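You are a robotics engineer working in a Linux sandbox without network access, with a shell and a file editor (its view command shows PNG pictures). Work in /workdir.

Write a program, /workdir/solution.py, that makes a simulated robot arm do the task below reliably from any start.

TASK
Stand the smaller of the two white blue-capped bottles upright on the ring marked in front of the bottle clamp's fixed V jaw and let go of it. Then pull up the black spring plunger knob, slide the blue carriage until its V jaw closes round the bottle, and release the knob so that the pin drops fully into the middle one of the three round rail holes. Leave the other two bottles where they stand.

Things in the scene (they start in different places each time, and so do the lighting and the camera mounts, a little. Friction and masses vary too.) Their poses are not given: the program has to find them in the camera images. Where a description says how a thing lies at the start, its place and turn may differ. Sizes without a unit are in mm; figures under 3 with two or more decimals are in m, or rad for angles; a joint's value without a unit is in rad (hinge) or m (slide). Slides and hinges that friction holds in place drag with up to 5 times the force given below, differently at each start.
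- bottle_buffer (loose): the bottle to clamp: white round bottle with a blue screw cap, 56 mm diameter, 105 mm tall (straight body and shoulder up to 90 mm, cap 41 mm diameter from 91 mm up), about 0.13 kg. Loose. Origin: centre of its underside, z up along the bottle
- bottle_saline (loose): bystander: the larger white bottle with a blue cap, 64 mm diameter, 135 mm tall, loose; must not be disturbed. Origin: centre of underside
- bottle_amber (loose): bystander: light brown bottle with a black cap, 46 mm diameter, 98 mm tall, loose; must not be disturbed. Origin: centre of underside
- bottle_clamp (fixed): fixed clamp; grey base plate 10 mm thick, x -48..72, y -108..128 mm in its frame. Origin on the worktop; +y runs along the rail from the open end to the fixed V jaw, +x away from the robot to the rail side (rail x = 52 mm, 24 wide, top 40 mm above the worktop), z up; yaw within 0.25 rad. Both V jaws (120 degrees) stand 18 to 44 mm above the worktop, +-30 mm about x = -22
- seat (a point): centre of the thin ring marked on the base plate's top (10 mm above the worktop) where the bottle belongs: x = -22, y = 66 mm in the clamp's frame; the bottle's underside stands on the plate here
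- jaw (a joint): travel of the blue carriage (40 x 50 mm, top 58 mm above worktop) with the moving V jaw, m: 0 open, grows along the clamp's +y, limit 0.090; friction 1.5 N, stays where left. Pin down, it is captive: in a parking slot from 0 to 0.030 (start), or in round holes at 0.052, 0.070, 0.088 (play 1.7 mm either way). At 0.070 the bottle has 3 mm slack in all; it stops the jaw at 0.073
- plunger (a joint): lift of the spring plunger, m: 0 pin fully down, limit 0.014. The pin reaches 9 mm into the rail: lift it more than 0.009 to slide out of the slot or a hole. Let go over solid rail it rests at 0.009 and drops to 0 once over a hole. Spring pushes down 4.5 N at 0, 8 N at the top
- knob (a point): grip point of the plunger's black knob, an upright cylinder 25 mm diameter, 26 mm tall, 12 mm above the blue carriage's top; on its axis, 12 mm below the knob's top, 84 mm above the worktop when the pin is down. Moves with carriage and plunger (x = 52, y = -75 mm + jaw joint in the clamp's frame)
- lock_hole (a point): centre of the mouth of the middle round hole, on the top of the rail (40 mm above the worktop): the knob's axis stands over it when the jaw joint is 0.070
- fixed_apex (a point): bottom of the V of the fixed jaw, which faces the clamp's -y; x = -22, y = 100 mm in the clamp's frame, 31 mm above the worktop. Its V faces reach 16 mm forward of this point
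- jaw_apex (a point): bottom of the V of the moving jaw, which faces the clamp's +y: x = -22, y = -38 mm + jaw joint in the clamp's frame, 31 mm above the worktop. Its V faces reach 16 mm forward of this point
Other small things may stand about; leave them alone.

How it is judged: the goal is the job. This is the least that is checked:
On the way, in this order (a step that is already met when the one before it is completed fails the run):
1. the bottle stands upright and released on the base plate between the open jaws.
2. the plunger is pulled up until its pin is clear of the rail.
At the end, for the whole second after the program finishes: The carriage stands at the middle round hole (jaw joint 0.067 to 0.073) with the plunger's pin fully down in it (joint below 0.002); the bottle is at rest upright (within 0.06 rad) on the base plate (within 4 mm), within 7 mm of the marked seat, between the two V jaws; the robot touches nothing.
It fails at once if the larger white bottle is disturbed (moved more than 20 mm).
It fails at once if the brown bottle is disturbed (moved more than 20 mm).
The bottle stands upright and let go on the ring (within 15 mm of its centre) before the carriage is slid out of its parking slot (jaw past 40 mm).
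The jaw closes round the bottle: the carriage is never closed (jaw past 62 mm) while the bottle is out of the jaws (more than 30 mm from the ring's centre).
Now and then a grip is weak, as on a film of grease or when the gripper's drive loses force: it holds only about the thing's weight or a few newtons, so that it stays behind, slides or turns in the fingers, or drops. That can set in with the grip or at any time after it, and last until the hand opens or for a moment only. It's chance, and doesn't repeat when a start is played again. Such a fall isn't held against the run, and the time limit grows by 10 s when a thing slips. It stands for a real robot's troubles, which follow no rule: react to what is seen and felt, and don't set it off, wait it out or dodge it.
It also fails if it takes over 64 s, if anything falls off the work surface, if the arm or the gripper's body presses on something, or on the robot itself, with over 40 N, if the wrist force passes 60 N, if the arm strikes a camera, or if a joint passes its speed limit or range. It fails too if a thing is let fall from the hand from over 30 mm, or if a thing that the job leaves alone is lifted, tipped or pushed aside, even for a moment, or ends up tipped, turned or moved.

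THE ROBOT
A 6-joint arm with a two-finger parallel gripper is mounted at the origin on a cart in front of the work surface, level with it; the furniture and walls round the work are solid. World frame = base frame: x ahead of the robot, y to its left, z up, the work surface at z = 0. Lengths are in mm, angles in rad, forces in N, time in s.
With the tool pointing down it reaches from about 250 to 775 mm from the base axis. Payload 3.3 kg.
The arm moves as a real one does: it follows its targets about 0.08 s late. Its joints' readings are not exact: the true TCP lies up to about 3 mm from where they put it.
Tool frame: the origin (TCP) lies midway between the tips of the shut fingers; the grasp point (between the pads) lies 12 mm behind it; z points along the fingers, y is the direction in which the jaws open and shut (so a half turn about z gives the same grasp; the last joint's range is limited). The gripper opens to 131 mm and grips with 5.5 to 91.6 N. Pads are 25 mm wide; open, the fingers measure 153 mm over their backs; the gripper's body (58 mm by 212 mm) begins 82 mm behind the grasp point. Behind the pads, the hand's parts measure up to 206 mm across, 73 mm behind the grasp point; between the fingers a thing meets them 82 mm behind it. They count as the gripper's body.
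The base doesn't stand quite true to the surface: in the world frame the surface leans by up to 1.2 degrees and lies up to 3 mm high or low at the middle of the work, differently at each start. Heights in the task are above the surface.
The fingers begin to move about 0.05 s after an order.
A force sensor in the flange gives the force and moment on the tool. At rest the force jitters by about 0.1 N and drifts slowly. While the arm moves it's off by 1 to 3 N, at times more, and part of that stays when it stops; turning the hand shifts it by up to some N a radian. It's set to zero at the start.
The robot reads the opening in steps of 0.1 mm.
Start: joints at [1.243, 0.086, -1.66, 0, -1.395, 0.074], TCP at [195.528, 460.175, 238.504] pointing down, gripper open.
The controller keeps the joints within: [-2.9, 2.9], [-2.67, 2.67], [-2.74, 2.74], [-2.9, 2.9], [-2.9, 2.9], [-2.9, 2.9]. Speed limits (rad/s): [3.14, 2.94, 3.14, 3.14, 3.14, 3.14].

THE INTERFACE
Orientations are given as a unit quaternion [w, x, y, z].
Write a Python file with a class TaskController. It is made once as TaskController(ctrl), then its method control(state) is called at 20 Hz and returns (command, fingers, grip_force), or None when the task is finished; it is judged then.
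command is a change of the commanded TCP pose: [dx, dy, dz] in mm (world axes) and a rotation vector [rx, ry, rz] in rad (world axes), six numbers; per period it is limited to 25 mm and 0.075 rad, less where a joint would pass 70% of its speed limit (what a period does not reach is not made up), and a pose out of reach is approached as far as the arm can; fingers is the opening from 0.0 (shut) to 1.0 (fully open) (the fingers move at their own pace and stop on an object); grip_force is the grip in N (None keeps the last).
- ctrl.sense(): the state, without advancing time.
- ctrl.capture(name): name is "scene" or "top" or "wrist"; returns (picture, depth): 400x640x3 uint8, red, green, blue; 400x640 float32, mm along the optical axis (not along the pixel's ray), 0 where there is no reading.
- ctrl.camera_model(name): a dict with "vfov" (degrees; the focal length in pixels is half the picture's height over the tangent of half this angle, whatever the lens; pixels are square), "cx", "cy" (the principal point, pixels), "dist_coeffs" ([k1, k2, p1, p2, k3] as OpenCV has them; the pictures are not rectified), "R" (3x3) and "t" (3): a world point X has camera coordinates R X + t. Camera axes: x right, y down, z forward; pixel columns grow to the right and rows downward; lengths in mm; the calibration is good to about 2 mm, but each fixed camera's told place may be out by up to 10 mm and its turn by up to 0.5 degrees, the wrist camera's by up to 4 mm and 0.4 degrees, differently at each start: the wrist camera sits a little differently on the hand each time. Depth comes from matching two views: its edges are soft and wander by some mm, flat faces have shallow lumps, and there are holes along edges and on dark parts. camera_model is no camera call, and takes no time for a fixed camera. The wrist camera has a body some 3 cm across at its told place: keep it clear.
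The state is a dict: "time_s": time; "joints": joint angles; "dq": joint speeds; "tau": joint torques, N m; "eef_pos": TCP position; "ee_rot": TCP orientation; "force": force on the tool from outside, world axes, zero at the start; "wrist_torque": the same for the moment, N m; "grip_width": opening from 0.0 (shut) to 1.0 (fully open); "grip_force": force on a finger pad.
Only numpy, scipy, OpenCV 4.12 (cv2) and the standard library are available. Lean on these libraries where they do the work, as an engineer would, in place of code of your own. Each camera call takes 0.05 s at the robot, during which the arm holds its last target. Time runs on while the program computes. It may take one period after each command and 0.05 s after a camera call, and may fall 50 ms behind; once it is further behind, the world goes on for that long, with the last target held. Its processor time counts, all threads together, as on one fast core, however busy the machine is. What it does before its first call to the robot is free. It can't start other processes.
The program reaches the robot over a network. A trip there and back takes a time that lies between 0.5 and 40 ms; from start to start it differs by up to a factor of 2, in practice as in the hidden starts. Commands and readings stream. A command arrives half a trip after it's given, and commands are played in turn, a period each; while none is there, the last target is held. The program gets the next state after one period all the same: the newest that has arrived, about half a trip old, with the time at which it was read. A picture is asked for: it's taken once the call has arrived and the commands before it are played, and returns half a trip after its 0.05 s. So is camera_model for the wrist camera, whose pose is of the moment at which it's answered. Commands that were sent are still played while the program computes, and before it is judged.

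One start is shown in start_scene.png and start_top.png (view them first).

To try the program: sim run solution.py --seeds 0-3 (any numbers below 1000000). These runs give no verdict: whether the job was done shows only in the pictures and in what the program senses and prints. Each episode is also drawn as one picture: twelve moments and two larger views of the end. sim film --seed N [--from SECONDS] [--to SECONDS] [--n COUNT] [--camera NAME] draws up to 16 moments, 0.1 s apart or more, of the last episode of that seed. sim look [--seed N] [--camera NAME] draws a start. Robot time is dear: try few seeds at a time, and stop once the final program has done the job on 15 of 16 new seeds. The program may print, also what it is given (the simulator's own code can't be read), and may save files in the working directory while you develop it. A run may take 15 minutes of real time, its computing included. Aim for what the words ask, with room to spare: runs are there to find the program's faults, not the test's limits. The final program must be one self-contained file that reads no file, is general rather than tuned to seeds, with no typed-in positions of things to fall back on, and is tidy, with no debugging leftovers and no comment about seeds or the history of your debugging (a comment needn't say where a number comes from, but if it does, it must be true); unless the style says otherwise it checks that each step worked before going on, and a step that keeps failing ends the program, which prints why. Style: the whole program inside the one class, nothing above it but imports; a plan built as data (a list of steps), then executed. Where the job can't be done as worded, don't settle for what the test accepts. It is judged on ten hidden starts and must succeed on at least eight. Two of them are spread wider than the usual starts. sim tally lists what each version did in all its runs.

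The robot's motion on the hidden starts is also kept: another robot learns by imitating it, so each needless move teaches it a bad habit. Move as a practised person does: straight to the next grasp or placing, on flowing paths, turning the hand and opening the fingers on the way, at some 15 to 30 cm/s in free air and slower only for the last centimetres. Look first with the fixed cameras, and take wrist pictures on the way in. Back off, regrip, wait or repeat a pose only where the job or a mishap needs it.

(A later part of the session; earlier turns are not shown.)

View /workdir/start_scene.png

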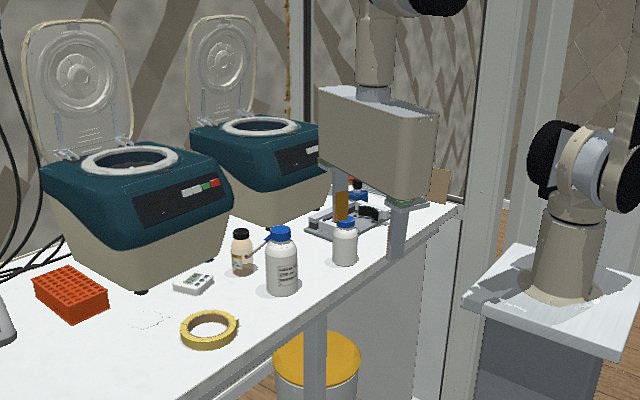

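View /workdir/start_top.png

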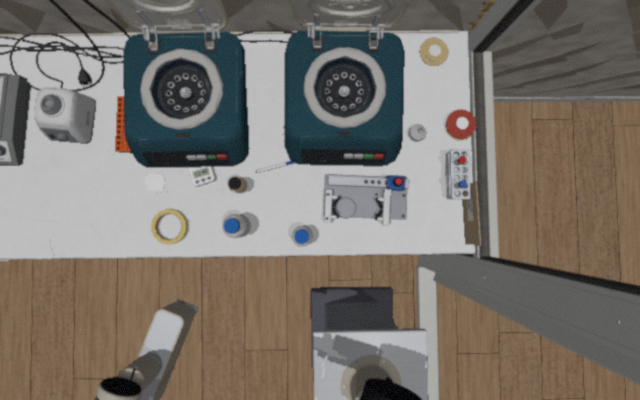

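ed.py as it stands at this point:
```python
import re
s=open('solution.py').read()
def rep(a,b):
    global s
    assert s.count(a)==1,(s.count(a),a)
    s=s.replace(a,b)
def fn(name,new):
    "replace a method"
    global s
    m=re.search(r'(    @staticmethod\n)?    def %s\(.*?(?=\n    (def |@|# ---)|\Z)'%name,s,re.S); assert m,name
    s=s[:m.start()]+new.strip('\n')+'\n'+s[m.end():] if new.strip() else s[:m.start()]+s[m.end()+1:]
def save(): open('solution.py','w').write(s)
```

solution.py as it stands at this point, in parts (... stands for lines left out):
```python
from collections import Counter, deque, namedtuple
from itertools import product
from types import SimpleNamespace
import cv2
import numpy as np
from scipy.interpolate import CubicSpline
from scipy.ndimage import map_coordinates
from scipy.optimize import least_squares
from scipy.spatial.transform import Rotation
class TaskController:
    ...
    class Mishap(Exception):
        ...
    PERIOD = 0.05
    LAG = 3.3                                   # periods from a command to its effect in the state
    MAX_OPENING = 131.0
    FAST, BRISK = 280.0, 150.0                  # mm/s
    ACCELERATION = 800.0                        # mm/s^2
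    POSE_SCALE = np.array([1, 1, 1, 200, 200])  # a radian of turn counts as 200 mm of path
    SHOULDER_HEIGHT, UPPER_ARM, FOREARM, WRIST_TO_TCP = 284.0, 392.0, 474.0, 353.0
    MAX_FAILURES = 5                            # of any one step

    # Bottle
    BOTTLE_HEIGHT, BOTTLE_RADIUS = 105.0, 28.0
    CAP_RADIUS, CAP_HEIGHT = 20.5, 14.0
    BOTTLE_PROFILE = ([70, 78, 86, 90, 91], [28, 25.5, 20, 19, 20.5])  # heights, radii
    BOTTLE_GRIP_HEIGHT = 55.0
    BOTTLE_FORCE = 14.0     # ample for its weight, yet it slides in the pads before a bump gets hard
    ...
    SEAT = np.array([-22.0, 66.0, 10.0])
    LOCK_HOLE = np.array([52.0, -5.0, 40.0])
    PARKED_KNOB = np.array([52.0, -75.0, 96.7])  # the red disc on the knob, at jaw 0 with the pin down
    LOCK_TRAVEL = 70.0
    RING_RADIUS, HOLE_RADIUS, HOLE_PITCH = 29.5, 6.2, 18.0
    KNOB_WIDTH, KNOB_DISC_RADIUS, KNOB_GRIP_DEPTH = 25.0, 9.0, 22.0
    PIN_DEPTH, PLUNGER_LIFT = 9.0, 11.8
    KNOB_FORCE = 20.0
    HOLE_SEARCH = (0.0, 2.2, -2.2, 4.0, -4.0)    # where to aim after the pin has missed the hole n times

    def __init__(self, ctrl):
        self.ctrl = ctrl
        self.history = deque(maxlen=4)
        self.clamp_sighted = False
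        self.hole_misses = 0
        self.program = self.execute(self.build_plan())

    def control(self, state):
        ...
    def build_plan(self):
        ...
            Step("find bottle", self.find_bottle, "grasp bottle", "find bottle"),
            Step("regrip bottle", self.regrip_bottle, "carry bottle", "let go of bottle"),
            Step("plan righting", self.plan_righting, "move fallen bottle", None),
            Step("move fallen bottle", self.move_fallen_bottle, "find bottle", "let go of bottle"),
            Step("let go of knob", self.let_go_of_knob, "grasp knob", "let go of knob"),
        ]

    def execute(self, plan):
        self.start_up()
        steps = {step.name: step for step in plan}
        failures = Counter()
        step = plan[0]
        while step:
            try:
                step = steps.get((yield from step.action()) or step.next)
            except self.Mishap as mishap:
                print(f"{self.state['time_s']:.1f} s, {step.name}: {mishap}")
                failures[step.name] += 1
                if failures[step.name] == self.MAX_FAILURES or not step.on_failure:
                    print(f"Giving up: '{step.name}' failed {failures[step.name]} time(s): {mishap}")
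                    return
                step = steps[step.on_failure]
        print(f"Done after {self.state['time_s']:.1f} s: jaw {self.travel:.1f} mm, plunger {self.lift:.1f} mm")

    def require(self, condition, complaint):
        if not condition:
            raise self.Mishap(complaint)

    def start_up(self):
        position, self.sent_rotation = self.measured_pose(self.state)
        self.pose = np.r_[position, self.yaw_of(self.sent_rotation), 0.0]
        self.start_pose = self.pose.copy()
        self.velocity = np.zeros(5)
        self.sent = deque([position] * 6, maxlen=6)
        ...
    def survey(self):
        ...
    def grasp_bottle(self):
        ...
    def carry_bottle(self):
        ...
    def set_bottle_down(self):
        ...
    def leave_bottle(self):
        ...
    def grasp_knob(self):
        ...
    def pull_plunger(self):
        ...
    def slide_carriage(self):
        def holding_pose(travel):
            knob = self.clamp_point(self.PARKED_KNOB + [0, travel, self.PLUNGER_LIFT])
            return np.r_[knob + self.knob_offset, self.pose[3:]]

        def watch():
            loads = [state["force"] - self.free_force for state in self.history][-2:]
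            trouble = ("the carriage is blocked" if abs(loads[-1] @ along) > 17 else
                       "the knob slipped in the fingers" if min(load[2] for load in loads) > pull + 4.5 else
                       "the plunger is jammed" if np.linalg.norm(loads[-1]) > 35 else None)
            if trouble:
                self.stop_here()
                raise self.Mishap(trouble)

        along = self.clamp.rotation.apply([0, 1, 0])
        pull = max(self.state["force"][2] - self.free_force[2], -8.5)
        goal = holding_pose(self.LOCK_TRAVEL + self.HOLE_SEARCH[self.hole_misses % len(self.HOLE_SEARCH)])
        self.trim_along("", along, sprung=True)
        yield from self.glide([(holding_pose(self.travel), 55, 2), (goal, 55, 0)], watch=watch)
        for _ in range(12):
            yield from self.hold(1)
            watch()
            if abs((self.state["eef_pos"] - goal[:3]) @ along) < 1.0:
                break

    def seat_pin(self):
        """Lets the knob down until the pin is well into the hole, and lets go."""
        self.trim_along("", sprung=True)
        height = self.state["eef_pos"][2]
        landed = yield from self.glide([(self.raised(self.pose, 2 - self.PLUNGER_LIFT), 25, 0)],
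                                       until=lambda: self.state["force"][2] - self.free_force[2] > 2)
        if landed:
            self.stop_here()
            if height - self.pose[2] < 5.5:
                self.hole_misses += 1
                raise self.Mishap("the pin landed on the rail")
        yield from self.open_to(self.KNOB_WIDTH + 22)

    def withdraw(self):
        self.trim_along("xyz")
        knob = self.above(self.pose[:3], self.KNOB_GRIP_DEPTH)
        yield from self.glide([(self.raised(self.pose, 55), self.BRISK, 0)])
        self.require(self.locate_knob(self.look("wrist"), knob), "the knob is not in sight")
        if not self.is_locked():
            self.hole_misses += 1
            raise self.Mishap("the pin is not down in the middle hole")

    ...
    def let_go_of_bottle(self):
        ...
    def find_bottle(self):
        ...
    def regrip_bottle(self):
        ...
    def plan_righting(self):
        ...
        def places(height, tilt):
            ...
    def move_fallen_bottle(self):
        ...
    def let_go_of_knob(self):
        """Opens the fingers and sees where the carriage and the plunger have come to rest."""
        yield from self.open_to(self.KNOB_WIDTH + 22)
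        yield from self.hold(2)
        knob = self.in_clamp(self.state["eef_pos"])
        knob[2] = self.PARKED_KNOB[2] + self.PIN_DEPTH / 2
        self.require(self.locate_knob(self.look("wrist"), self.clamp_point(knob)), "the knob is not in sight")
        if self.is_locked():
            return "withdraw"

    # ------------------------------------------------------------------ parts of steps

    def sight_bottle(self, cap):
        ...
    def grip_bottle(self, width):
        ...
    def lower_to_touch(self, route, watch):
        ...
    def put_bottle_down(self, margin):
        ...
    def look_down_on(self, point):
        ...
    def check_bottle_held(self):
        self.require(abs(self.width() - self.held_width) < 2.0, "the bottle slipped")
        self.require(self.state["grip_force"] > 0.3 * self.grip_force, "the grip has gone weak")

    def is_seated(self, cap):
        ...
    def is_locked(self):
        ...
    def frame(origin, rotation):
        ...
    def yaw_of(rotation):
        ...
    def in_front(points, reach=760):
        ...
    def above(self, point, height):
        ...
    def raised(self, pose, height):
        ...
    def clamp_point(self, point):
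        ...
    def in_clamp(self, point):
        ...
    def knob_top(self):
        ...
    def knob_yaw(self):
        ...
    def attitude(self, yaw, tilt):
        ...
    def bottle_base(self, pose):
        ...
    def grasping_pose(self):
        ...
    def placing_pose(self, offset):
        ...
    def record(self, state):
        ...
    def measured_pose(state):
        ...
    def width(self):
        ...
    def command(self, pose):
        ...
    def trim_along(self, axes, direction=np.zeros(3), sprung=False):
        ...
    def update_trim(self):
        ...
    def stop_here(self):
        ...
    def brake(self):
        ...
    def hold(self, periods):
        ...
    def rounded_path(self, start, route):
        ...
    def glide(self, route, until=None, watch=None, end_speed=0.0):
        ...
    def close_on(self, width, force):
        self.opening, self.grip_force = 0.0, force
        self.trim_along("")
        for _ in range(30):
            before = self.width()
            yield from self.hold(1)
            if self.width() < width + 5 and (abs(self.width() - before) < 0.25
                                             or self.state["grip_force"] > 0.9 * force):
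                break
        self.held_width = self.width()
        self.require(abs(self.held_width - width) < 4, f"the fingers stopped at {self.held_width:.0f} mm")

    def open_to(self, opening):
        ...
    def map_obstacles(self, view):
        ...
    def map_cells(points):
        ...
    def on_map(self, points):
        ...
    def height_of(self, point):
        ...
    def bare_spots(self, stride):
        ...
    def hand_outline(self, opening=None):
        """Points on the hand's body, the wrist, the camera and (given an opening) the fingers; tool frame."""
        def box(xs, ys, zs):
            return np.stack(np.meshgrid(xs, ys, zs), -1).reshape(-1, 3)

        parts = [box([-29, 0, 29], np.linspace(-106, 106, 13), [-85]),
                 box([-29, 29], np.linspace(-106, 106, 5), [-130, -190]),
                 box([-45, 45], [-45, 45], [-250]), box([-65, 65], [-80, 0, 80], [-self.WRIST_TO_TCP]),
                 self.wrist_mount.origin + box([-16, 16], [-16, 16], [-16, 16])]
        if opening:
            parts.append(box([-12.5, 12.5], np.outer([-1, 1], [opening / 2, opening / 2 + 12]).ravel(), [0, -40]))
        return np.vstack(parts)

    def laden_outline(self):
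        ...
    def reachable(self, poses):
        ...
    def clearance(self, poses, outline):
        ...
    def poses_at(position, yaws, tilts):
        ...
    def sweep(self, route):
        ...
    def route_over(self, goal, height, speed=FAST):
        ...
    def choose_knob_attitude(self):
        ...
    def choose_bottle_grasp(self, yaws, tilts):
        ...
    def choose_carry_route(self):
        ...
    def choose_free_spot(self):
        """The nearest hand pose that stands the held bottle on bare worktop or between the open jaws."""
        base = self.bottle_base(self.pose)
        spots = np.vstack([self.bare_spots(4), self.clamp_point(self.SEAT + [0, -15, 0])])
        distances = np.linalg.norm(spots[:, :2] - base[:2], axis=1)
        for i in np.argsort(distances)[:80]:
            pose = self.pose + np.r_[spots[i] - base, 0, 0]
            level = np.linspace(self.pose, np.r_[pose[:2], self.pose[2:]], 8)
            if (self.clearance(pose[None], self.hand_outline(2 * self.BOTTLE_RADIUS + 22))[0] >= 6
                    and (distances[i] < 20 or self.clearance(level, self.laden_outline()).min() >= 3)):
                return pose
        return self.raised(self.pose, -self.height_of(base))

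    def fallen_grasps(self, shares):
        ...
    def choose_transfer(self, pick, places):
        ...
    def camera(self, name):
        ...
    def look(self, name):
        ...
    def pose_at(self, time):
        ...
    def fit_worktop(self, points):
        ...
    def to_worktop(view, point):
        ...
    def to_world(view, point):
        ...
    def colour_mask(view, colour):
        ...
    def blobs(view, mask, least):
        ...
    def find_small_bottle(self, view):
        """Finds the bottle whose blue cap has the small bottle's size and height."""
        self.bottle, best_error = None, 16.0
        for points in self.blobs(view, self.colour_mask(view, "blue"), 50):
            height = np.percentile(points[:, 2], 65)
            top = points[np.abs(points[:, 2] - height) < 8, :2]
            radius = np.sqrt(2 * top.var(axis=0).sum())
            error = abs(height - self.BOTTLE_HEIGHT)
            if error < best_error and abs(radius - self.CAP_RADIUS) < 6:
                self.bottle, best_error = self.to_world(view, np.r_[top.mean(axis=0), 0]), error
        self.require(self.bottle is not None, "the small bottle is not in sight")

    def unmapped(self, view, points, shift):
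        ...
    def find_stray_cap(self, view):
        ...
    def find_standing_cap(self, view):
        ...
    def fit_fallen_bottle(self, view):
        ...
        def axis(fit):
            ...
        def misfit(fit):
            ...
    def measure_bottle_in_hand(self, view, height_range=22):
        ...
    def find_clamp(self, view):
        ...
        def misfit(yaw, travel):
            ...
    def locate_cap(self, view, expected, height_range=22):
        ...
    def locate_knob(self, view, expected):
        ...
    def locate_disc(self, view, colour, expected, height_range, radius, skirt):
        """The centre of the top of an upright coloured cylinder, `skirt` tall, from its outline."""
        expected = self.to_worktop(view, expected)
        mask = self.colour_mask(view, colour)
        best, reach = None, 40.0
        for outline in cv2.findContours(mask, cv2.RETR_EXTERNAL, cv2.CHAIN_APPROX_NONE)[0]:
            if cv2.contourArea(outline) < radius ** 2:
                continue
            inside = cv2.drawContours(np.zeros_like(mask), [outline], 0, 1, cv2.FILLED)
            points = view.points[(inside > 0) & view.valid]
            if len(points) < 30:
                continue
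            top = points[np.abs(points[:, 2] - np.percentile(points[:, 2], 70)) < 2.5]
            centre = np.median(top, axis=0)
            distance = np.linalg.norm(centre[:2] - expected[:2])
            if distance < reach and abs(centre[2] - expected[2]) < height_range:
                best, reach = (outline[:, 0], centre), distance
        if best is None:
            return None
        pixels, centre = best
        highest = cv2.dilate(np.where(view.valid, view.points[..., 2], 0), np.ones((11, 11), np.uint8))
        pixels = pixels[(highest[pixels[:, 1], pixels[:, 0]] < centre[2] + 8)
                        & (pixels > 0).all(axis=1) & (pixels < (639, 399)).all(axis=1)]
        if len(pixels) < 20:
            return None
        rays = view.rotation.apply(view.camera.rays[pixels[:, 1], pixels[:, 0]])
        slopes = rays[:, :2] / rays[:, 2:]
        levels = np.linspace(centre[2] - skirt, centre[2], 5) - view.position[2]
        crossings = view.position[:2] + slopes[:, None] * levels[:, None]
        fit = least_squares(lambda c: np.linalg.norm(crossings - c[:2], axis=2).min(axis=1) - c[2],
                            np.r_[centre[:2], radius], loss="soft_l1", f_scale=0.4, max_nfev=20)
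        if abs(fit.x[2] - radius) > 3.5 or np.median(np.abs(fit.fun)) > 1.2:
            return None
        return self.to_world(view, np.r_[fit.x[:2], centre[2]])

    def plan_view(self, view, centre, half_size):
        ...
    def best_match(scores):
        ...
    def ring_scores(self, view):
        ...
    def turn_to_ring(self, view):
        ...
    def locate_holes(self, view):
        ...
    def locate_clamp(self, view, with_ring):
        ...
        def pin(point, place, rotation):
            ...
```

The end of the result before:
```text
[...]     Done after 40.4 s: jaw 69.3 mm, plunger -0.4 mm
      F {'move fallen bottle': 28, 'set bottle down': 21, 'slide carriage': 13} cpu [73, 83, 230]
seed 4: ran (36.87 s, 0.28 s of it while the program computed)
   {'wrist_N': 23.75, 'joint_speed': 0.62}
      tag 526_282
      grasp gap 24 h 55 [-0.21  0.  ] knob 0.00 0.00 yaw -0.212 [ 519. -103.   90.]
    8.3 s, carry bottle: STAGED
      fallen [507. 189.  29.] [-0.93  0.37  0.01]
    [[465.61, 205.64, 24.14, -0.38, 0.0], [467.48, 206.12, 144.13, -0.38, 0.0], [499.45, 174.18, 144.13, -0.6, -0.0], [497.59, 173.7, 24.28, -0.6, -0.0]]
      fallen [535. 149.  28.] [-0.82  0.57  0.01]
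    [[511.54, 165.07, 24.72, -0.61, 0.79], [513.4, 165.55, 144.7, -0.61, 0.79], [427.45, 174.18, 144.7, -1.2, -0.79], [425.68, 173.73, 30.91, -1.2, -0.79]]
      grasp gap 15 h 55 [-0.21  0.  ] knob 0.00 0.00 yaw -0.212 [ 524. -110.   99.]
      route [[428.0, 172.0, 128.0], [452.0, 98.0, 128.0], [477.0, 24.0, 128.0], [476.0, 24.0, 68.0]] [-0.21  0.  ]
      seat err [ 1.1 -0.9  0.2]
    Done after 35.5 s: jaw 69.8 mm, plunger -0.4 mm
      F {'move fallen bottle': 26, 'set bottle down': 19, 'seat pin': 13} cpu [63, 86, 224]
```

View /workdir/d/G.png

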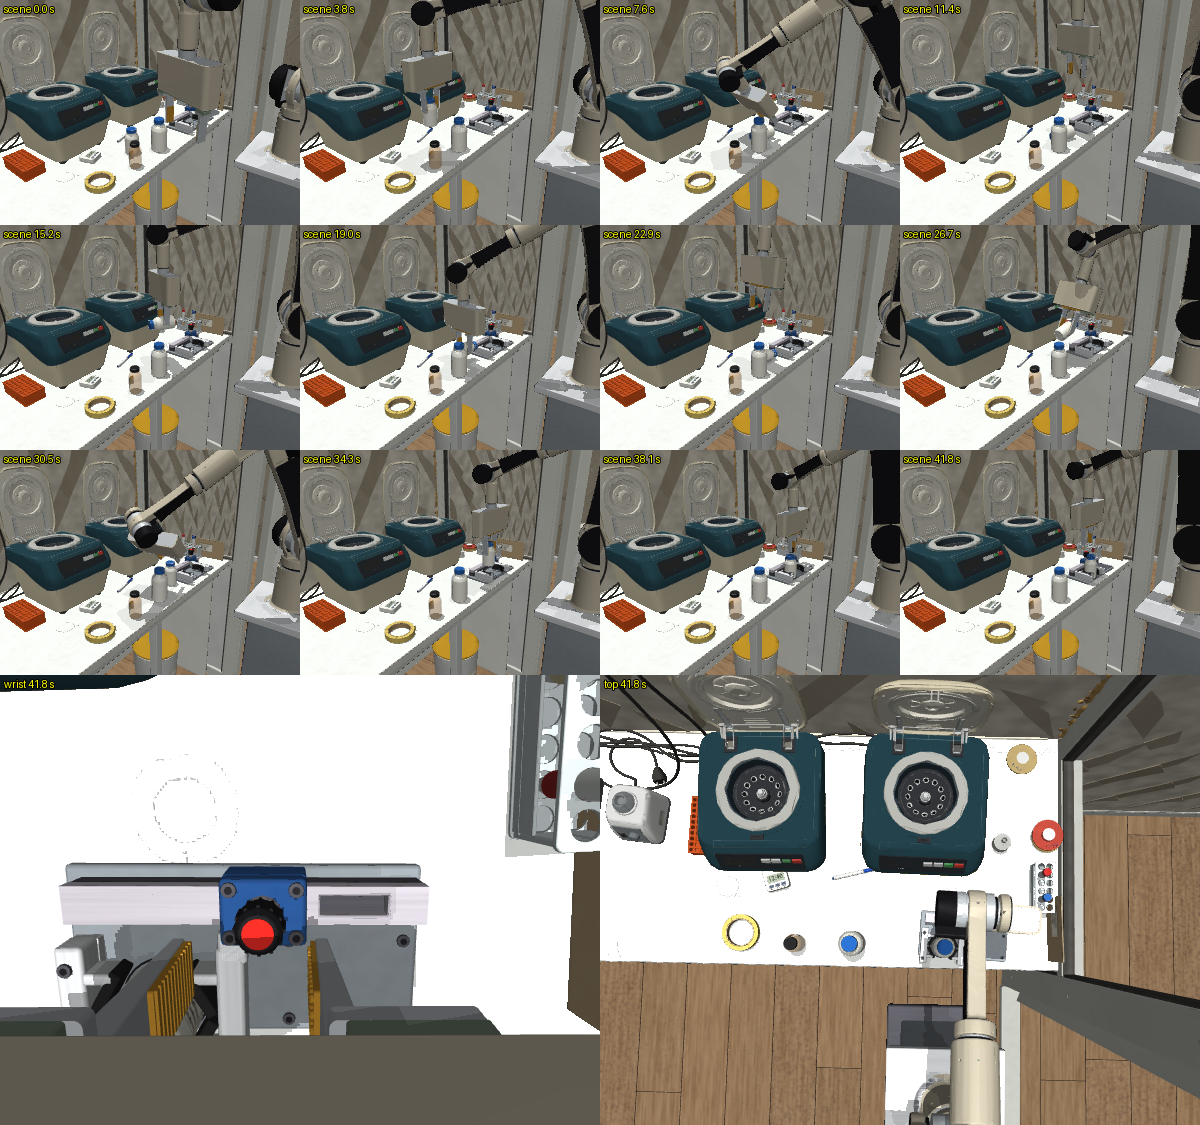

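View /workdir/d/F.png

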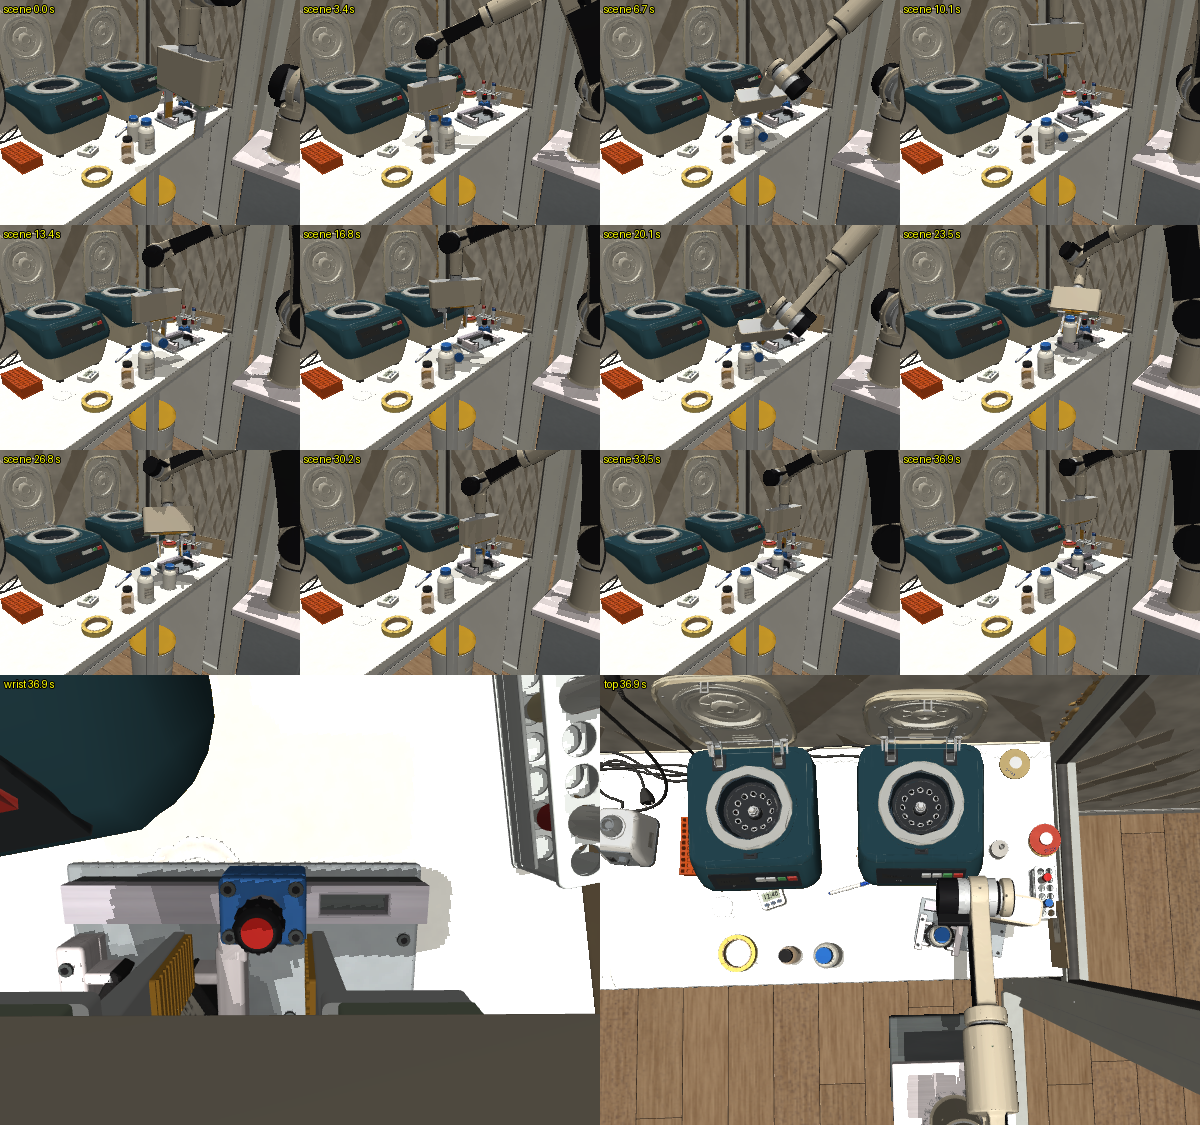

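```bash
cd /workdir; cat > e10.py <<'E'
from ed import *
fn('execute','''
    def execute(self, plan):
        self.start_up()
        steps = {step.name: step for step in plan}
        attempts = Counter()
        step, trouble = plan[0], None
        while step:
            attempts[step.name] += 1
            if attempts[step.name] > self.MAX_ATTEMPTS:
                print(f"Giving up: '{step.name}' was tried {self.MAX_ATTEMPTS} times; last trouble: {trouble}")
                return
            try:
                step = steps.get((yield from step.action()) or step.next)
            except self.Mishap as mishap:
                trouble = f"{step.name}: {mishap}"
                print(f"{self.state['time_s']:.1f} s, {trouble}")
                if not step.on_failure:
                    print("Giving up: there is no remedy for that")
                    return
                step = steps[step.on_failure]
        print(f"Done after {self.state['time_s']:.1f} s: jaw {self.travel:.1f} mm, plunger {self.lift:.1f} mm")
''')
rep("MAX_FAILURES = 5                            # of any one step","MAX_ATTEMPTS = 7                            # at any one step")
rep("""        self.held_width = self.width()
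        self.require(abs(self.held_width - width) < 4, f"the fingers stopped at {self.held_width:.0f} mm")
""","""        self.require(abs(self.width() - width) < 4, f"the fingers stopped at {self.width():.0f} mm")
        self.held_width = min(self.width(), width - 1)      # the pads give a little
""")
rep("abs(self.width() - self.held_width) < 2.0","-2 < self.width() - self.held_width < 3")
rep("""            if height - self.pose[2] < 5.5:
                self.hole_misses += 1
                raise self.Mishap("the pin landed on the rail")
""","""            self.require(height - self.pose[2] > 5.5, "the pin landed on the rail")
""")
rep("""        if not self.is_locked():
            self.hole_misses += 1
            raise self.Mishap("the pin is not down in the middle hole")
""","""        self.require(self.is_locked(), "the pin is not down in the middle hole")
""")
rep("""            return "withdraw"
""","""            return "withdraw"
        if abs(self.travel - self.aims[0]) < 1.5:   # the carriage went where it was sent, so the aim is off
            self.aims.rotate(-1)
""")
rep("        self.hole_misses = 0\n","        self.aims = deque(self.LOCK_TRAVEL + offset for offset in self.HOLE_SEARCH)\n")
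rep("holding_pose(self.LOCK_TRAVEL + self.HOLE_SEARCH[self.hole_misses % len(self.HOLE_SEARCH)])","holding_pose(self.aims[0])")
rep("# where to aim after the pin has missed the hole n times","# offsets to aim at in turn, should the pin miss the hole")
rep("""        for points in self.blobs(view, self.colour_mask(view, "blue"), 50):
""","""        tall = cv2.inRange(view.points[..., 2], 70, 150)
        for points in self.blobs(view, self.colour_mask(view, "blue") & tall, 50):
""")
rep("""        mask = self.colour_mask(view, colour)
""","""        heights = np.where(view.valid, view.points[..., 2], 0)
        highest = cv2.dilate(heights, np.ones((11, 11), np.uint8))
        mask = self.colour_mask(view, colour)
        mask[(heights > expected[2] + height_range + 5) | (highest < expected[2] - height_range - skirt)] = 0
""")
rep("""        highest = cv2.dilate(np.where(view.valid, view.points[..., 2], 0), np.ones((11, 11), np.uint8))
""","")
rep("[0, -40]))","[0, -35, -70]))")
rep("""        spots = np.vstack([self.bare_spots(4),""","""        spots = np.vstack([self.bare_spots(2),""")
rep("np.argsort(distances)[:80]","np.argsort(distances)[:300:3]")
save()
E
python3 e10.py; cat solution.py; awk 'length>120' solution.py | wc -l
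```

```text
from collections import Counter, deque, namedtuple
from itertools import product
from types import SimpleNamespace

import cv2
import numpy as np
from scipy.interpolate import CubicSpline
from scipy.ndimage import map_coordinates
from scipy.optimize import least_squares
from scipy.spatial.transform import Rotation


class TaskController:
    """Stands the small bottle in the clamp, then locks the carriage in the middle hole.

    Lengths are in mm. A hand pose is [x, y, z, yaw, tilt]: yaw about the worktop's normal,
    tilt about the axis along which the fingers open (positive swings the tips towards the
    camera's side of the hand). Steps are generators that yield one command per period.
    """

    class Mishap(Exception):
        """A step did not have its intended result."""

    # Robot
    PERIOD = 0.05
    LAG = 3.3                                   # periods from a command to its effect in the state
    MAX_OPENING = 131.0
    FAST, BRISK = 280.0, 150.0                  # mm/s
    ACCELERATION = 800.0                        # mm/s^2
    POSE_SCALE = np.array([1, 1, 1, 200, 200])  # a radian of turn counts as 200 mm of path
    SHOULDER_HEIGHT, UPPER_ARM, FOREARM, WRIST_TO_TCP = 284.0, 392.0, 474.0, 353.0
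    MAX_ATTEMPTS = 7                            # at any one step

    # Bottle
    BOTTLE_HEIGHT, BOTTLE_RADIUS = 105.0, 28.0
    CAP_RADIUS, CAP_HEIGHT = 20.5, 14.0
    BOTTLE_PROFILE = ([70, 78, 86, 90, 91], [28, 25.5, 20, 19, 20.5])  # heights, radii
    BOTTLE_GRIP_HEIGHT = 55.0
    BOTTLE_FORCE = 14.0     # ample for its weight, yet it slides in the pads before a bump gets hard

    # Clamp, in its own frame
    SEAT = np.array([-22.0, 66.0, 10.0])
    LOCK_HOLE = np.array([52.0, -5.0, 40.0])
    PARKED_KNOB = np.array([52.0, -75.0, 96.7])  # the red disc on the knob, at jaw 0 with the pin down
    LOCK_TRAVEL = 70.0
    RING_RADIUS, HOLE_RADIUS, HOLE_PITCH = 29.5, 6.2, 18.0
    KNOB_WIDTH, KNOB_DISC_RADIUS, KNOB_GRIP_DEPTH = 25.0, 9.0, 22.0
    PIN_DEPTH, PLUNGER_LIFT = 9.0, 11.8
    KNOB_FORCE = 20.0
    HOLE_SEARCH = (0.0, 2.2, -2.2, 4.0, -4.0)    # offsets to aim at in turn, should the pin miss the hole

    def __init__(self, ctrl):
        self.ctrl = ctrl
        self.history = deque(maxlen=4)
        self.clamp_sighted = False
        self.aims = deque(self.LOCK_TRAVEL + offset for offset in self.HOLE_SEARCH)
        self.program = self.execute(self.build_plan())

    def control(self, state):
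        self.record(state)
        return next(self.program, None)

    # ------------------------------------------------------------------ plan

    def build_plan(self):
        """The steps of the job, then those that mend mishaps. An action may name the next step itself."""
        Step = namedtuple("Step", "name action next on_failure")
        return [
            Step("survey", self.survey, "grasp bottle", "survey"),
            Step("grasp bottle", self.grasp_bottle, "carry bottle", "let go of bottle"),
            Step("carry bottle", self.carry_bottle, "set bottle down", "let go of bottle"),
            Step("set bottle down", self.set_bottle_down, "leave bottle", "let go of bottle"),
            Step("leave bottle", self.leave_bottle, "grasp knob", "find bottle"),
            Step("grasp knob", self.grasp_knob, "pull plunger", "let go of knob"),
            Step("pull plunger", self.pull_plunger, "slide carriage", "let go of knob"),
            Step("slide carriage", self.slide_carriage, "seat pin", "let go of knob"),
            Step("seat pin", self.seat_pin, "withdraw", "let go of knob"),
            Step("withdraw", self.withdraw, None, "let go of knob"),

            Step("let go of bottle", self.let_go_of_bottle, "find bottle", "let go of bottle"),
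            Step("find bottle", self.find_bottle, "grasp bottle", "find bottle"),
            Step("regrip bottle", self.regrip_bottle, "carry bottle", "let go of bottle"),
            Step("plan righting", self.plan_righting, "move fallen bottle", None),
            Step("move fallen bottle", self.move_fallen_bottle, "find bottle", "let go of bottle"),
            Step("let go of knob", self.let_go_of_knob, "grasp knob", "let go of knob"),
        ]

    def execute(self, plan):
        self.start_up()
        steps = {step.name: step for step in plan}
        attempts = Counter()
        step, trouble = plan[0], None
        while step:
            attempts[step.name] += 1
            if attempts[step.name] > self.MAX_ATTEMPTS:
                print(f"Giving up: '{step.name}' was tried {self.MAX_ATTEMPTS} times; last trouble: {trouble}")
                return
            try:
                step = steps.get((yield from step.action()) or step.next)
            except self.Mishap as mishap:
                trouble = f"{step.name}: {mishap}"
                print(f"{self.state['time_s']:.1f} s, {trouble}")
                if not step.on_failure:
                    print("Giving up: there is no remedy for that")
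                    return
                step = steps[step.on_failure]
        print(f"Done after {self.state['time_s']:.1f} s: jaw {self.travel:.1f} mm, plunger {self.lift:.1f} mm")

    def require(self, condition, complaint):
        if not condition:
            raise self.Mishap(complaint)

    def start_up(self):
        position, self.sent_rotation = self.measured_pose(self.state)
        self.pose = np.r_[position, self.yaw_of(self.sent_rotation), 0.0]
        self.start_pose = self.pose.copy()
        self.velocity = np.zeros(5)
        self.sent = deque([position] * 6, maxlen=6)
        self.trim, self.trim_pause = np.zeros(3), 0
        self.trim_along("xyz")
        self.lean = Rotation.identity()
        self.opening, self.grip_force = self.MAX_OPENING, self.BOTTLE_FORCE
        self.cameras = {name: self.camera(name) for name in ("wrist", "top")}
        wrist, to_tool = self.cameras["wrist"], self.sent_rotation.inv()
        self.wrist_mount = self.frame(to_tool.apply(wrist.position - position), to_tool * wrist.rotation)

    # ------------------------------------------------------------------ the job

    def survey(self):
        """Finds the worktop, the bottle, the clamp and the obstacles with the top camera."""
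        view = self.look("top")
        self.worktop, self.lean = view.worktop, view.worktop.rotation
        self.find_small_bottle(view)
        self.find_clamp(view)
        self.map_obstacles(view)
        self.choose_knob_attitude()
        self.surveyed_bottle = self.bottle
        yield from self.hold(1)

    def grasp_bottle(self):
        """Swoops down round the bottle, correcting the aim by a picture taken on the way."""
        gap = self.choose_bottle_grasp(self.knob_yaw() + np.arange(-1.6, 2.01, 0.1), (0.0, 0.2, 0.4))
        self.require(gap >= 3, "there is no room to grasp the bottle")
        self.opening = self.grasp.opening
        goal = self.grasping_pose()
        look_height = self.bottle[2] + self.BOTTLE_HEIGHT + 75
        route = self.route_over(goal, look_height + 30) + [(goal, self.FAST, 0)]
        yield from self.glide(route, until=lambda: self.pose[2] < look_height
                              and np.linalg.norm(self.pose[:2] - goal[:2]) < 20)
        cap = self.locate_cap(self.look("wrist"), self.above(self.bottle, self.BOTTLE_HEIGHT))
        self.require(cap is not None, "the bottle is not where it was seen")
        self.sight_bottle(cap)
        goal = self.grasping_pose()
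        over = self.raised(goal, self.BOTTLE_HEIGHT + 25 - self.grasp.height)
        yield from self.glide([(over, self.FAST, 25), (goal, self.BRISK, 0)])
        yield from self.grip_bottle(self.grasp.width)

    def carry_bottle(self):
        """Carries the bottle to just above the jaws, sighting the ring on the way."""
        self.trim_along("xyz")
        route = self.choose_carry_route()
        cruise = route[-2][0]
        yield from self.glide(route, watch=self.check_bottle_held,
                              until=lambda: np.linalg.norm(self.pose[:2] - cruise[:2]) < 65
                              and self.pose[2] > cruise[2] - 25 and abs(self.pose[3] - cruise[3]) < 0.2)
        view = self.look("wrist")
        self.measure_bottle_in_hand(view)
        self.locate_clamp(view, with_ring=True)
        over = self.placing_pose([0, -3, 60])
        over = self.raised(over, max(cruise[2] - over[2], 0))
        yield from self.glide([(over, self.FAST, 25), (self.placing_pose([0, -3, 46]), self.FAST, 0)],
                              watch=self.check_bottle_held, end_speed=100)

    def set_bottle_down(self):
        """Lowers the bottle on a slight slant that keeps it off the fixed jaw, and lets go."""
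        view = self.look("wrist")
        self.require(self.measure_bottle_in_hand(view), "the bottle is not upright in the hand")
        self.locate_clamp(view, with_ring=True)
        self.require(self.clamp_sighted, "neither the ring nor the rail holes are in sight")
        route = [(self.placing_pose([0, y, z]), speed, 3)
                 for y, z, speed in ((-3, 32, 110), (-1.2, 14, 110), (-0.8, 4, 45), (-0.8, -5, 14))]
        over = self.placing_pose([0, -3, 42])
        if np.linalg.norm(over[:2] - self.pose[:2]) > 5 or over[2] > self.pose[2] + 3:
            route.insert(0, (over, 60, 2))
        yield from self.lower_to_touch(route, self.check_bottle_held)
        self.require(self.pose[2] - self.placing_pose([0, 0, 0])[2] < 22, "the bottle landed on the jaw")
        yield from self.open_to(self.held_width + 22)

    def leave_bottle(self):
        """Draws the hand off the bottle; one picture checks the bottle and sights the knob."""
        top = self.SEAT + [0, 0, self.BOTTLE_HEIGHT]
        height = self.clamp_point(top)[2]
        if self.pose[2] < height + 12:
            yield from self.glide([(self.raised(self.pose, height + 40 - self.pose[2]), self.FAST, 0)],
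                                  end_speed=self.BRISK, until=lambda: self.pose[2] > height + 12)
        view = self.look("wrist")
        self.locate_clamp(view, with_ring=False)
        cap = self.locate_cap(view, self.clamp_point(top))
        self.require(cap is not None and self.is_seated(cap), "the bottle does not stand on the ring")
        self.locate_knob(view, self.knob_top())

    def grasp_knob(self):
        self.opening = self.KNOB_WIDTH + 22
        self.trim_along("xyz")
        goal = np.r_[self.above(self.knob_top(), -self.KNOB_GRIP_DEPTH), self.knob_yaw(), self.knob_tilt]
        route = [(goal, 110, 0)]
        if np.linalg.norm(goal[:2] - self.pose[:2]) > 10:
            over = self.raised(goal, max(self.pose[2] - goal[2], 50))
            route = [(over, self.FAST, 35), (self.raised(goal, 20), self.BRISK, 0)] + route
        yield from self.glide(route)
        yield from self.close_on(self.KNOB_WIDTH, self.KNOB_FORCE)

    def pull_plunger(self):
        """Lifts the knob, and sees that it came along and how far it is from the middle hole."""
        self.pose[:3], self.trim = self.state["eef_pos"], self.sent[-1] - self.state["eef_pos"]
        self.trim_along("", sprung=True)
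        self.free_force = self.state["force"].copy()
        start_height, start_lift = self.pose[2], self.lift
        yield from self.glide([(self.raised(self.pose, self.PLUNGER_LIFT - self.lift), 60, 0)])
        for _ in range(15):
            yield from self.hold(1)
            if self.state["eef_pos"][2] - start_height + start_lift > self.PIN_DEPTH + 0.8:
                break
        view = self.look("wrist")
        if self.travel < 40:
            self.locate_clamp(view, with_ring=False)
        self.require(self.locate_knob(view, self.knob_top()), "the knob is not in sight")
        self.require(view.hand_position[2] - start_height - (self.lift - start_lift) < 2.5
                     and self.lift > self.PIN_DEPTH - 0.5, "the knob slipped in the fingers")
        self.knob_offset = view.hand_position - self.knob_top()

    def slide_carriage(self):
        def holding_pose(travel):
            knob = self.clamp_point(self.PARKED_KNOB + [0, travel, self.PLUNGER_LIFT])
            return np.r_[knob + self.knob_offset, self.pose[3:]]

        def watch():
            loads = [state["force"] - self.free_force for state in self.history][-2:]
            trouble = ("the carriage is blocked" if abs(loads[-1] @ along) > 17 else
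                       "the knob slipped in the fingers" if min(load[2] for load in loads) > pull + 4.5 else
                       "the plunger is jammed" if np.linalg.norm(loads[-1]) > 35 else None)
            if trouble:
                self.stop_here()
                raise self.Mishap(trouble)

        along = self.clamp.rotation.apply([0, 1, 0])
        pull = max(self.state["force"][2] - self.free_force[2], -8.5)
        goal = holding_pose(self.aims[0])
        self.trim_along("", along, sprung=True)
        yield from self.glide([(holding_pose(self.travel), 55, 2), (goal, 55, 0)], watch=watch)
        for _ in range(12):
            yield from self.hold(1)
            watch()
            if abs((self.state["eef_pos"] - goal[:3]) @ along) < 1.0:
                break

    def seat_pin(self):
        """Lets the knob down until the pin is well into the hole, and lets go."""
        self.trim_along("", sprung=True)
        height = self.state["eef_pos"][2]
        landed = yield from self.glide([(self.raised(self.pose, 2 - self.PLUNGER_LIFT), 25, 0)],
                                       until=lambda: self.state["force"][2] - self.free_force[2] > 2)
        if landed:
            self.stop_here()
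            self.require(height - self.pose[2] > 5.5, "the pin landed on the rail")
        yield from self.open_to(self.KNOB_WIDTH + 22)

    def withdraw(self):
        self.trim_along("xyz")
        knob = self.above(self.pose[:3], self.KNOB_GRIP_DEPTH)
        yield from self.glide([(self.raised(self.pose, 55), self.BRISK, 0)])
        self.require(self.locate_knob(self.look("wrist"), knob), "the knob is not in sight")
        self.require(self.is_locked(), "the pin is not down in the middle hole")

    # ------------------------------------------------------------------ mending mishaps

    def let_go_of_bottle(self):
        """Stops; if the bottle is still in the fingers, puts it down on the nearest free spot."""
        yield from self.brake()
        if self.opening > 0:
            return
        if self.width() > 25:
            seen = self.measure_bottle_in_hand(self.look("wrist"), height_range=60)
            if (seen or self.state["grip_force"] > 0) and self.height_of(self.bottle_base(self.pose)) > 3:
                yield from self.put_bottle_down(12 if seen else 45)
        yield from self.open_to(2 * self.BOTTLE_RADIUS + 22)

    def find_bottle(self):
        """Looks for the bottle from here, then from higher up, and picks the step that fits how it stands."""
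        yield from self.brake()
        self.trim_along("xyz")
        view = self.look("wrist")
        cap = self.find_standing_cap(view)
< truncated lines 294-889 >
... 0]))

    @staticmethod
    def to_worktop(view, point):
        return view.worktop.rotation.inv().apply(point - view.worktop.origin)

    @staticmethod
    def to_world(view, point):
        return view.worktop.origin + view.worktop.rotation.apply(point)

    @staticmethod
    def colour_mask(view, colour):
        if colour == "blue":
            return cv2.inRange(view.hsv, (100, 68, 25), (124, 255, 255))
        return cv2.inRange(view.hsv, (0, 90, 35), (8, 255, 255)) | cv2.inRange(view.hsv, (170, 90, 35), (180, 255, 255))

    @staticmethod
    def blobs(view, mask, least):
        """The points of each patch of a mask that has at least `least` depth readings."""
        count, labels, stats, _ = cv2.connectedComponentsWithStats(mask)
        for label in range(1, count):
            x, y, w, h, area = stats[label]
            if area >= least:
                box = np.s_[y:y + h, x:x + w]
                points = view.points[box][(labels[box] == label) & view.valid[box]]
                if len(points) >= least:
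                    yield points

    # ------------------------------------------------------------------ finding things

    def find_small_bottle(self, view):
        """Finds the bottle whose blue cap has the small bottle's size and height."""
        self.bottle, best_error = None, 16.0
        tall = cv2.inRange(view.points[..., 2], 70, 150)
        for points in self.blobs(view, self.colour_mask(view, "blue") & tall, 50):
            height = np.percentile(points[:, 2], 65)
            top = points[np.abs(points[:, 2] - height) < 8, :2]
            radius = np.sqrt(2 * top.var(axis=0).sum())
            error = abs(height - self.BOTTLE_HEIGHT)
            if error < best_error and abs(radius - self.CAP_RADIUS) < 6:
                self.bottle, best_error = self.to_world(view, np.r_[top.mean(axis=0), 0]), error
        self.require(self.bottle is not None, "the small bottle is not in sight")

    def unmapped(self, view, points, shift):
        """Which of a view's points stand proud of all that was mapped at the start."""
        mapped = self.obstacles[self.map_cells(self.on_map(self.to_world(view, points) + shift))][:, 2]
        return (points[:, 2] > mapped + 8) & (points[:, 2] < 200)

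    def find_stray_cap(self, view):
        """The middle of the largest blue patch that is not a mapped thing, or None."""
        on_wrist = view.camera is self.cameras["wrist"]
        least = 250 if on_wrist else 20
        patches = [points for points in self.blobs(view, self.colour_mask(view, "blue"), least)
                   if self.unmapped(view, points, 0 if on_wrist else self.map_shift).mean() > 0.6]
        return self.to_world(view, np.median(max(patches, key=len), axis=0)) if patches else None

    def find_standing_cap(self, view):
        stray = self.find_stray_cap(view)
        if stray is not None and self.height_of(stray) > self.BOTTLE_HEIGHT - 10:
            return self.locate_cap(view, stray)

    def fit_fallen_bottle(self, view):
        """Fits the bottle's shape to the unmapped points round its cap."""
        cap = self.find_stray_cap(view)
        self.require(cap is not None, "the fallen bottle is not in sight")
        cap = self.to_worktop(view, cap)
        points = view.points[::3, ::3][view.valid[::3, ::3]]
        points = points[np.linalg.norm(points - cap, axis=1) < self.BOTTLE_HEIGHT]
        points = points[self.unmapped(view, points, 0)]
        self.require(len(points) > 100, "too little of the fallen bottle is in sight")

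        def axis(fit):
            return np.array([np.cos(fit[3]) * np.cos(fit[4]), np.sin(fit[3]) * np.cos(fit[4]), np.sin(fit[4])])

        def misfit(fit):
            along = (points - fit[:3]) @ axis(fit)
            radial = np.linalg.norm(points - fit[:3] - np.outer(along, axis(fit)), axis=1)
            cap_error = (cap - fit[:3]) @ axis(fit) - (self.BOTTLE_HEIGHT - self.CAP_HEIGHT / 2)
            return np.r_[radial - np.interp(along, *self.BOTTLE_PROFILE), np.full(len(points) // 10, cap_error)]

        centre = np.median(points, axis=0) - [0, 0, 0.8 * self.BOTTLE_RADIUS]
        towards = cap - [0, 0, 0.8 * self.CAP_RADIUS] - centre
        guess = np.r_[centre - 50 * towards / np.linalg.norm(towards), np.arctan2(towards[1], towards[0]),
                      np.arctan2(towards[2], np.linalg.norm(towards[:2]))]
        fit = least_squares(misfit, guess, loss="cauchy", f_scale=2, x_scale=[1, 1, 1, 0.02, 0.02], max_nfev=30)
        self.require(np.median(np.abs(fit.fun)) < 2.5, "what lies there is not shaped like the bottle")
        self.bottle, self.bottle_axis = self.to_world(view, fit.x[:3]), view.worktop.rotation.apply(axis(fit.x))

    def measure_bottle_in_hand(self, view, height_range=22):
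        """Finds where the held bottle's underside is in the tool frame, as the wrist camera sees it. True if seen."""
        expected = view.hand_position + view.hand_rotation.apply(self.bottle_in_hand)
        cap = self.locate_cap(view, self.above(expected, self.BOTTLE_HEIGHT), height_range)
        if cap is not None:
            base = cap - self.BOTTLE_HEIGHT * view.worktop.rotation.apply([0, 0, 1])
            self.bottle_in_hand = view.hand_rotation.inv().apply(base - view.hand_position)
        return cap is not None

    def find_clamp(self, view):
        """Finds the knob on its blue carriage, then fits the clamp's relief round it."""
        blue = view.points[(self.colour_mask(view, "blue") > 0) & view.valid]
        blue = blue[np.abs(blue[:, 2] - 60) < 18]
        knobs = [np.median(points, axis=0) for points in self.blobs(view, self.colour_mask(view, "red"), 8)]
        knobs = [knob for knob in knobs if abs(knob[2] - self.PARKED_KNOB[2]) < 20]
        support = [(np.linalg.norm(blue[:, :2] - knob[:2], axis=1) < 35).sum() for knob in knobs]
        self.require(knobs and max(support) > 20, "the clamp's knob is not in sight")
        knob = knobs[np.argmax(support)][:2]
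        points = view.points[view.valid]
        points = points[np.abs(points[:, :2] - knob).max(axis=1) < 260]
        points = np.c_[points[:, :2] - knob, points[:, 2]]
        points = points[(points[:, 0] > -190) & (points[:, 0] < 90) & (points[:, 1] > -90) & (points[:, 2] < 60)][::2]

        def misfit(yaw, travel):
            x = np.cos(yaw) * points[:, 0] + np.sin(yaw) * points[:, 1] + self.PARKED_KNOB[0]
            y = np.cos(yaw) * points[:, 1] - np.sin(yaw) * points[:, 0] + self.PARKED_KNOB[1] + travel
            plate = (x > -48) & (x < 72) & (y > -108) & (y < 128)
            rail = plate & (np.abs(x - 52) < 12) & (y < 124)
            fixed_jaw = (x > -67) & (x < 23) & (y > 108) & (y < 124)
            relief = np.where(rail | fixed_jaw, 40, 10 * plate)
            return np.minimum(np.abs(points[:, 2] - relief), 20).sum()

        yaw = min(np.arange(-0.5, 0.51, 0.04), key=lambda value: misfit(value, 15))
        travel = min(np.arange(-4, 36, 2), key=lambda value: misfit(yaw, value))
        yaw = min(yaw + np.arange(-0.04, 0.041, 0.008), key=lambda value: misfit(value, travel))
        self.travel, self.lift = float(travel), 0.0
        knob = self.to_world(view, np.r_[knob, self.PARKED_KNOB[2]])
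        rotation = view.worktop.rotation * Rotation.from_euler("z", yaw)
        self.clamp = self.frame(knob - rotation.apply(self.PARKED_KNOB + [0, travel, 0]), rotation)

    def locate_cap(self, view, expected, height_range=22):
        return self.locate_disc(view, "blue", expected, height_range, self.CAP_RADIUS, self.CAP_HEIGHT)

    def locate_knob(self, view, expected):
        """Reads the jaw's travel and the plunger's lift off the knob. True if it was found."""
        knob = self.locate_disc(view, "red", expected, 22, self.KNOB_DISC_RADIUS, 0.0)
        if knob is not None:
            _, self.travel, self.lift = self.in_clamp(knob) - self.PARKED_KNOB
        return knob is not None

    def locate_disc(self, view, colour, expected, height_range, radius, skirt):
        """The centre of the top of an upright coloured cylinder, `skirt` tall, from its outline."""
        expected = self.to_worktop(view, expected)
        heights = np.where(view.valid, view.points[..., 2], 0)
        highest = cv2.dilate(heights, np.ones((11, 11), np.uint8))
        mask = self.colour_mask(view, colour)
        mask[(heights > expected[2] + height_range + 5) | (highest < expected[2] - height_range - skirt)] = 0
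        best, reach = None, 40.0
        for outline in cv2.findContours(mask, cv2.RETR_EXTERNAL, cv2.CHAIN_APPROX_NONE)[0]:
            if cv2.contourArea(outline) < radius ** 2:
                continue
            inside = cv2.drawContours(np.zeros_like(mask), [outline], 0, 1, cv2.FILLED)
            points = view.points[(inside > 0) & view.valid]
            if len(points) < 30:
                continue
            top = points[np.abs(points[:, 2] - np.percentile(points[:, 2], 70)) < 2.5]
            centre = np.median(top, axis=0)
            distance = np.linalg.norm(centre[:2] - expected[:2])
            if distance < reach and abs(centre[2] - expected[2]) < height_range:
                best, reach = (outline[:, 0], centre), distance
        if best is None:
            return None
        pixels, centre = best
        pixels = pixels[(highest[pixels[:, 1], pixels[:, 0]] < centre[2] + 8)
                        & (pixels > 0).all(axis=1) & (pixels < (639, 399)).all(axis=1)]
        if len(pixels) < 20:
            return None
        rays = view.rotation.apply(view.camera.rays[pixels[:, 1], pixels[:, 0]])
        slopes = rays[:, :2] / rays[:, 2:]
        levels = np.linspace(centre[2] - skirt, centre[2], 5) - view.position[2]
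        crossings = view.position[:2] + slopes[:, None] * levels[:, None]
        fit = least_squares(lambda c: np.linalg.norm(crossings - c[:2], axis=2).min(axis=1) - c[2],
                            np.r_[centre[:2], radius], loss="soft_l1", f_scale=0.4, max_nfev=20)
        if abs(fit.x[2] - radius) > 3.5 or np.median(np.abs(fit.fun)) > 1.2:
            return None
        return self.to_world(view, np.r_[fit.x[:2], centre[2]])

    def plan_view(self, view, centre, half_size):
        """Log brightness on a level patch of the clamp (0.5 mm cells), and where that patch is in sight."""
        xs, ys = (np.arange(-2 * half, 2 * half + 1) / 2 for half in half_size)
        grid = np.stack(np.meshgrid(xs, ys, [0.0], indexing="ij"), -1).reshape(-1, 3)
        points = self.to_worktop(view, self.clamp_point(centre + grid))
        points = view.rotation.inv().apply(points - view.position)
        camera = view.camera
        slopes = points[:, :2] / points[:, 2:]
        slopes *= 1 + camera.lens[0] * (slopes ** 2).sum(axis=1, keepdims=True)
        pixels = (slopes * camera.matrix[0, 0] + camera.matrix[:2, 2]).reshape(len(xs), len(ys), 2).astype(np.float32)
        grey = cv2.remap(cv2.cvtColor(view.picture, cv2.COLOR_RGB2GRAY).astype(np.float32), pixels, None,
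                         cv2.INTER_LINEAR, borderMode=cv2.BORDER_REPLICATE)
        heights = cv2.remap(np.where(view.valid, view.points[..., 2], 0), pixels, None, cv2.INTER_NEAREST,
                            borderValue=1000)
        seen = cv2.erode((heights < centre[2] + 6).astype(np.uint8), np.ones((3, 3), np.uint8))
        return np.log(cv2.GaussianBlur(grey, (0, 0), 0.8) + 10), seen

    @staticmethod
    def best_match(scores):
        """The offset (mm) of a score map's peak from its middle, and the peak's value."""
        scores = cv2.resize(scores, None, fx=3, fy=3, interpolation=cv2.INTER_CUBIC)
        peak = np.unravel_index(np.argmax(scores), scores.shape)
        return np.r_[(np.array(peak) - (np.array(scores.shape) - 1) / 2) / 6, 0], scores[peak]

    def ring_scores(self, view):
        """How well the thin dark ring fits at each offset from where it is expected."""
        grey, seen = self.plan_view(view, self.SEAT, (52, 52))
        lines = cv2.morphologyEx(grey, cv2.MORPH_BLACKHAT, np.ones((7, 7), np.uint8)).clip(max=0.3) * seen
        off_ring = np.hypot(*np.mgrid[-66:67, -66:67]) / 2 - self.RING_RADIUS
        ring = np.exp(-(off_ring / 0.7) ** 2) - 0.33 * np.exp(-(off_ring / 2.1) ** 2)
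        return cv2.matchTemplate(lines, ring.astype(np.float32), cv2.TM_CCORR)

    def turn_to_ring(self, view):
        """The small turn about the middle hole that best lays the ring on what is seen of it."""
        scores = self.ring_scores(view)
        turns = np.linspace(-0.07, 0.07, 57)
        offsets = np.outer(np.cross([0, 0, 1], self.SEAT - self.LOCK_HOLE)[:2], turns)
        scores = map_coordinates(scores, 2 * offsets + (len(scores) - 1) / 2)
        return turns[np.argmax(scores)] if scores.max() > 6 else 0.0

    def locate_holes(self, view):
        """How far the row of three dark holes lies from where it is expected, in clamp axes."""
        grey, seen = self.plan_view(view, self.LOCK_HOLE, (24, 34.5))
        slope = np.dstack(np.gradient(grey)) * seen[..., None]
        slope /= np.linalg.norm(slope, axis=2, keepdims=True) + 0.03
        x, y = np.mgrid[-16:17, -52:53] / 2
        y = (y + self.HOLE_PITCH / 2) % self.HOLE_PITCH - self.HOLE_PITCH / 2
        radius = np.hypot(x, y) + 1e-6
        rims = np.dstack([x, y]) * (np.exp(-((radius - self.HOLE_RADIUS) / 0.6) ** 2) / radius)[..., None]
        across, along = (cv2.matchTemplate(np.float32(slope[..., i]), np.float32(rims[..., i]), cv2.TM_CCORR)
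                         for i in (0, 1))
        offset, score = self.best_match(np.sqrt(across.clip(0) * along.clip(0)))    # a straight edge has only one
        return offset if score > 85 and (np.abs(offset[:2]) < (15, 8)).all() else None

    def locate_clamp(self, view, with_ring):
        """Refines the clamp's place from the rail holes and, while the ring is bare, its turn from the ring."""
        def pin(point, place, rotation):
            self.clamp = self.frame(place - rotation.apply(point), rotation)

        hole = self.to_worktop(view, self.clamp_point(self.LOCK_HOLE))
        yaw = self.yaw_of(view.worktop.rotation.inv() * self.clamp.rotation)
        rotation = view.worktop.rotation * Rotation.from_euler("z", yaw)
        pin(self.LOCK_HOLE, self.to_world(view, np.r_[hole[:2], self.LOCK_HOLE[2]]), rotation)
        if with_ring and not self.clamp_sighted:    # the ring, unlike the holes, can't be mistaken for its neighbour
            offset, score = self.best_match(self.ring_scores(view))
            if score > 14:
                pin(self.SEAT, self.clamp_point(self.SEAT + offset), rotation)
                self.clamp_sighted = True
        offset = self.locate_holes(view)
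        if offset is not None:
            hole = self.clamp_point(self.LOCK_HOLE + offset)
            pin(self.LOCK_HOLE, hole, rotation)
            if with_ring:
                pin(self.LOCK_HOLE, hole, rotation * Rotation.from_euler("z", self.turn_to_ring(view)))
            self.clamp_sighted = True
0
```

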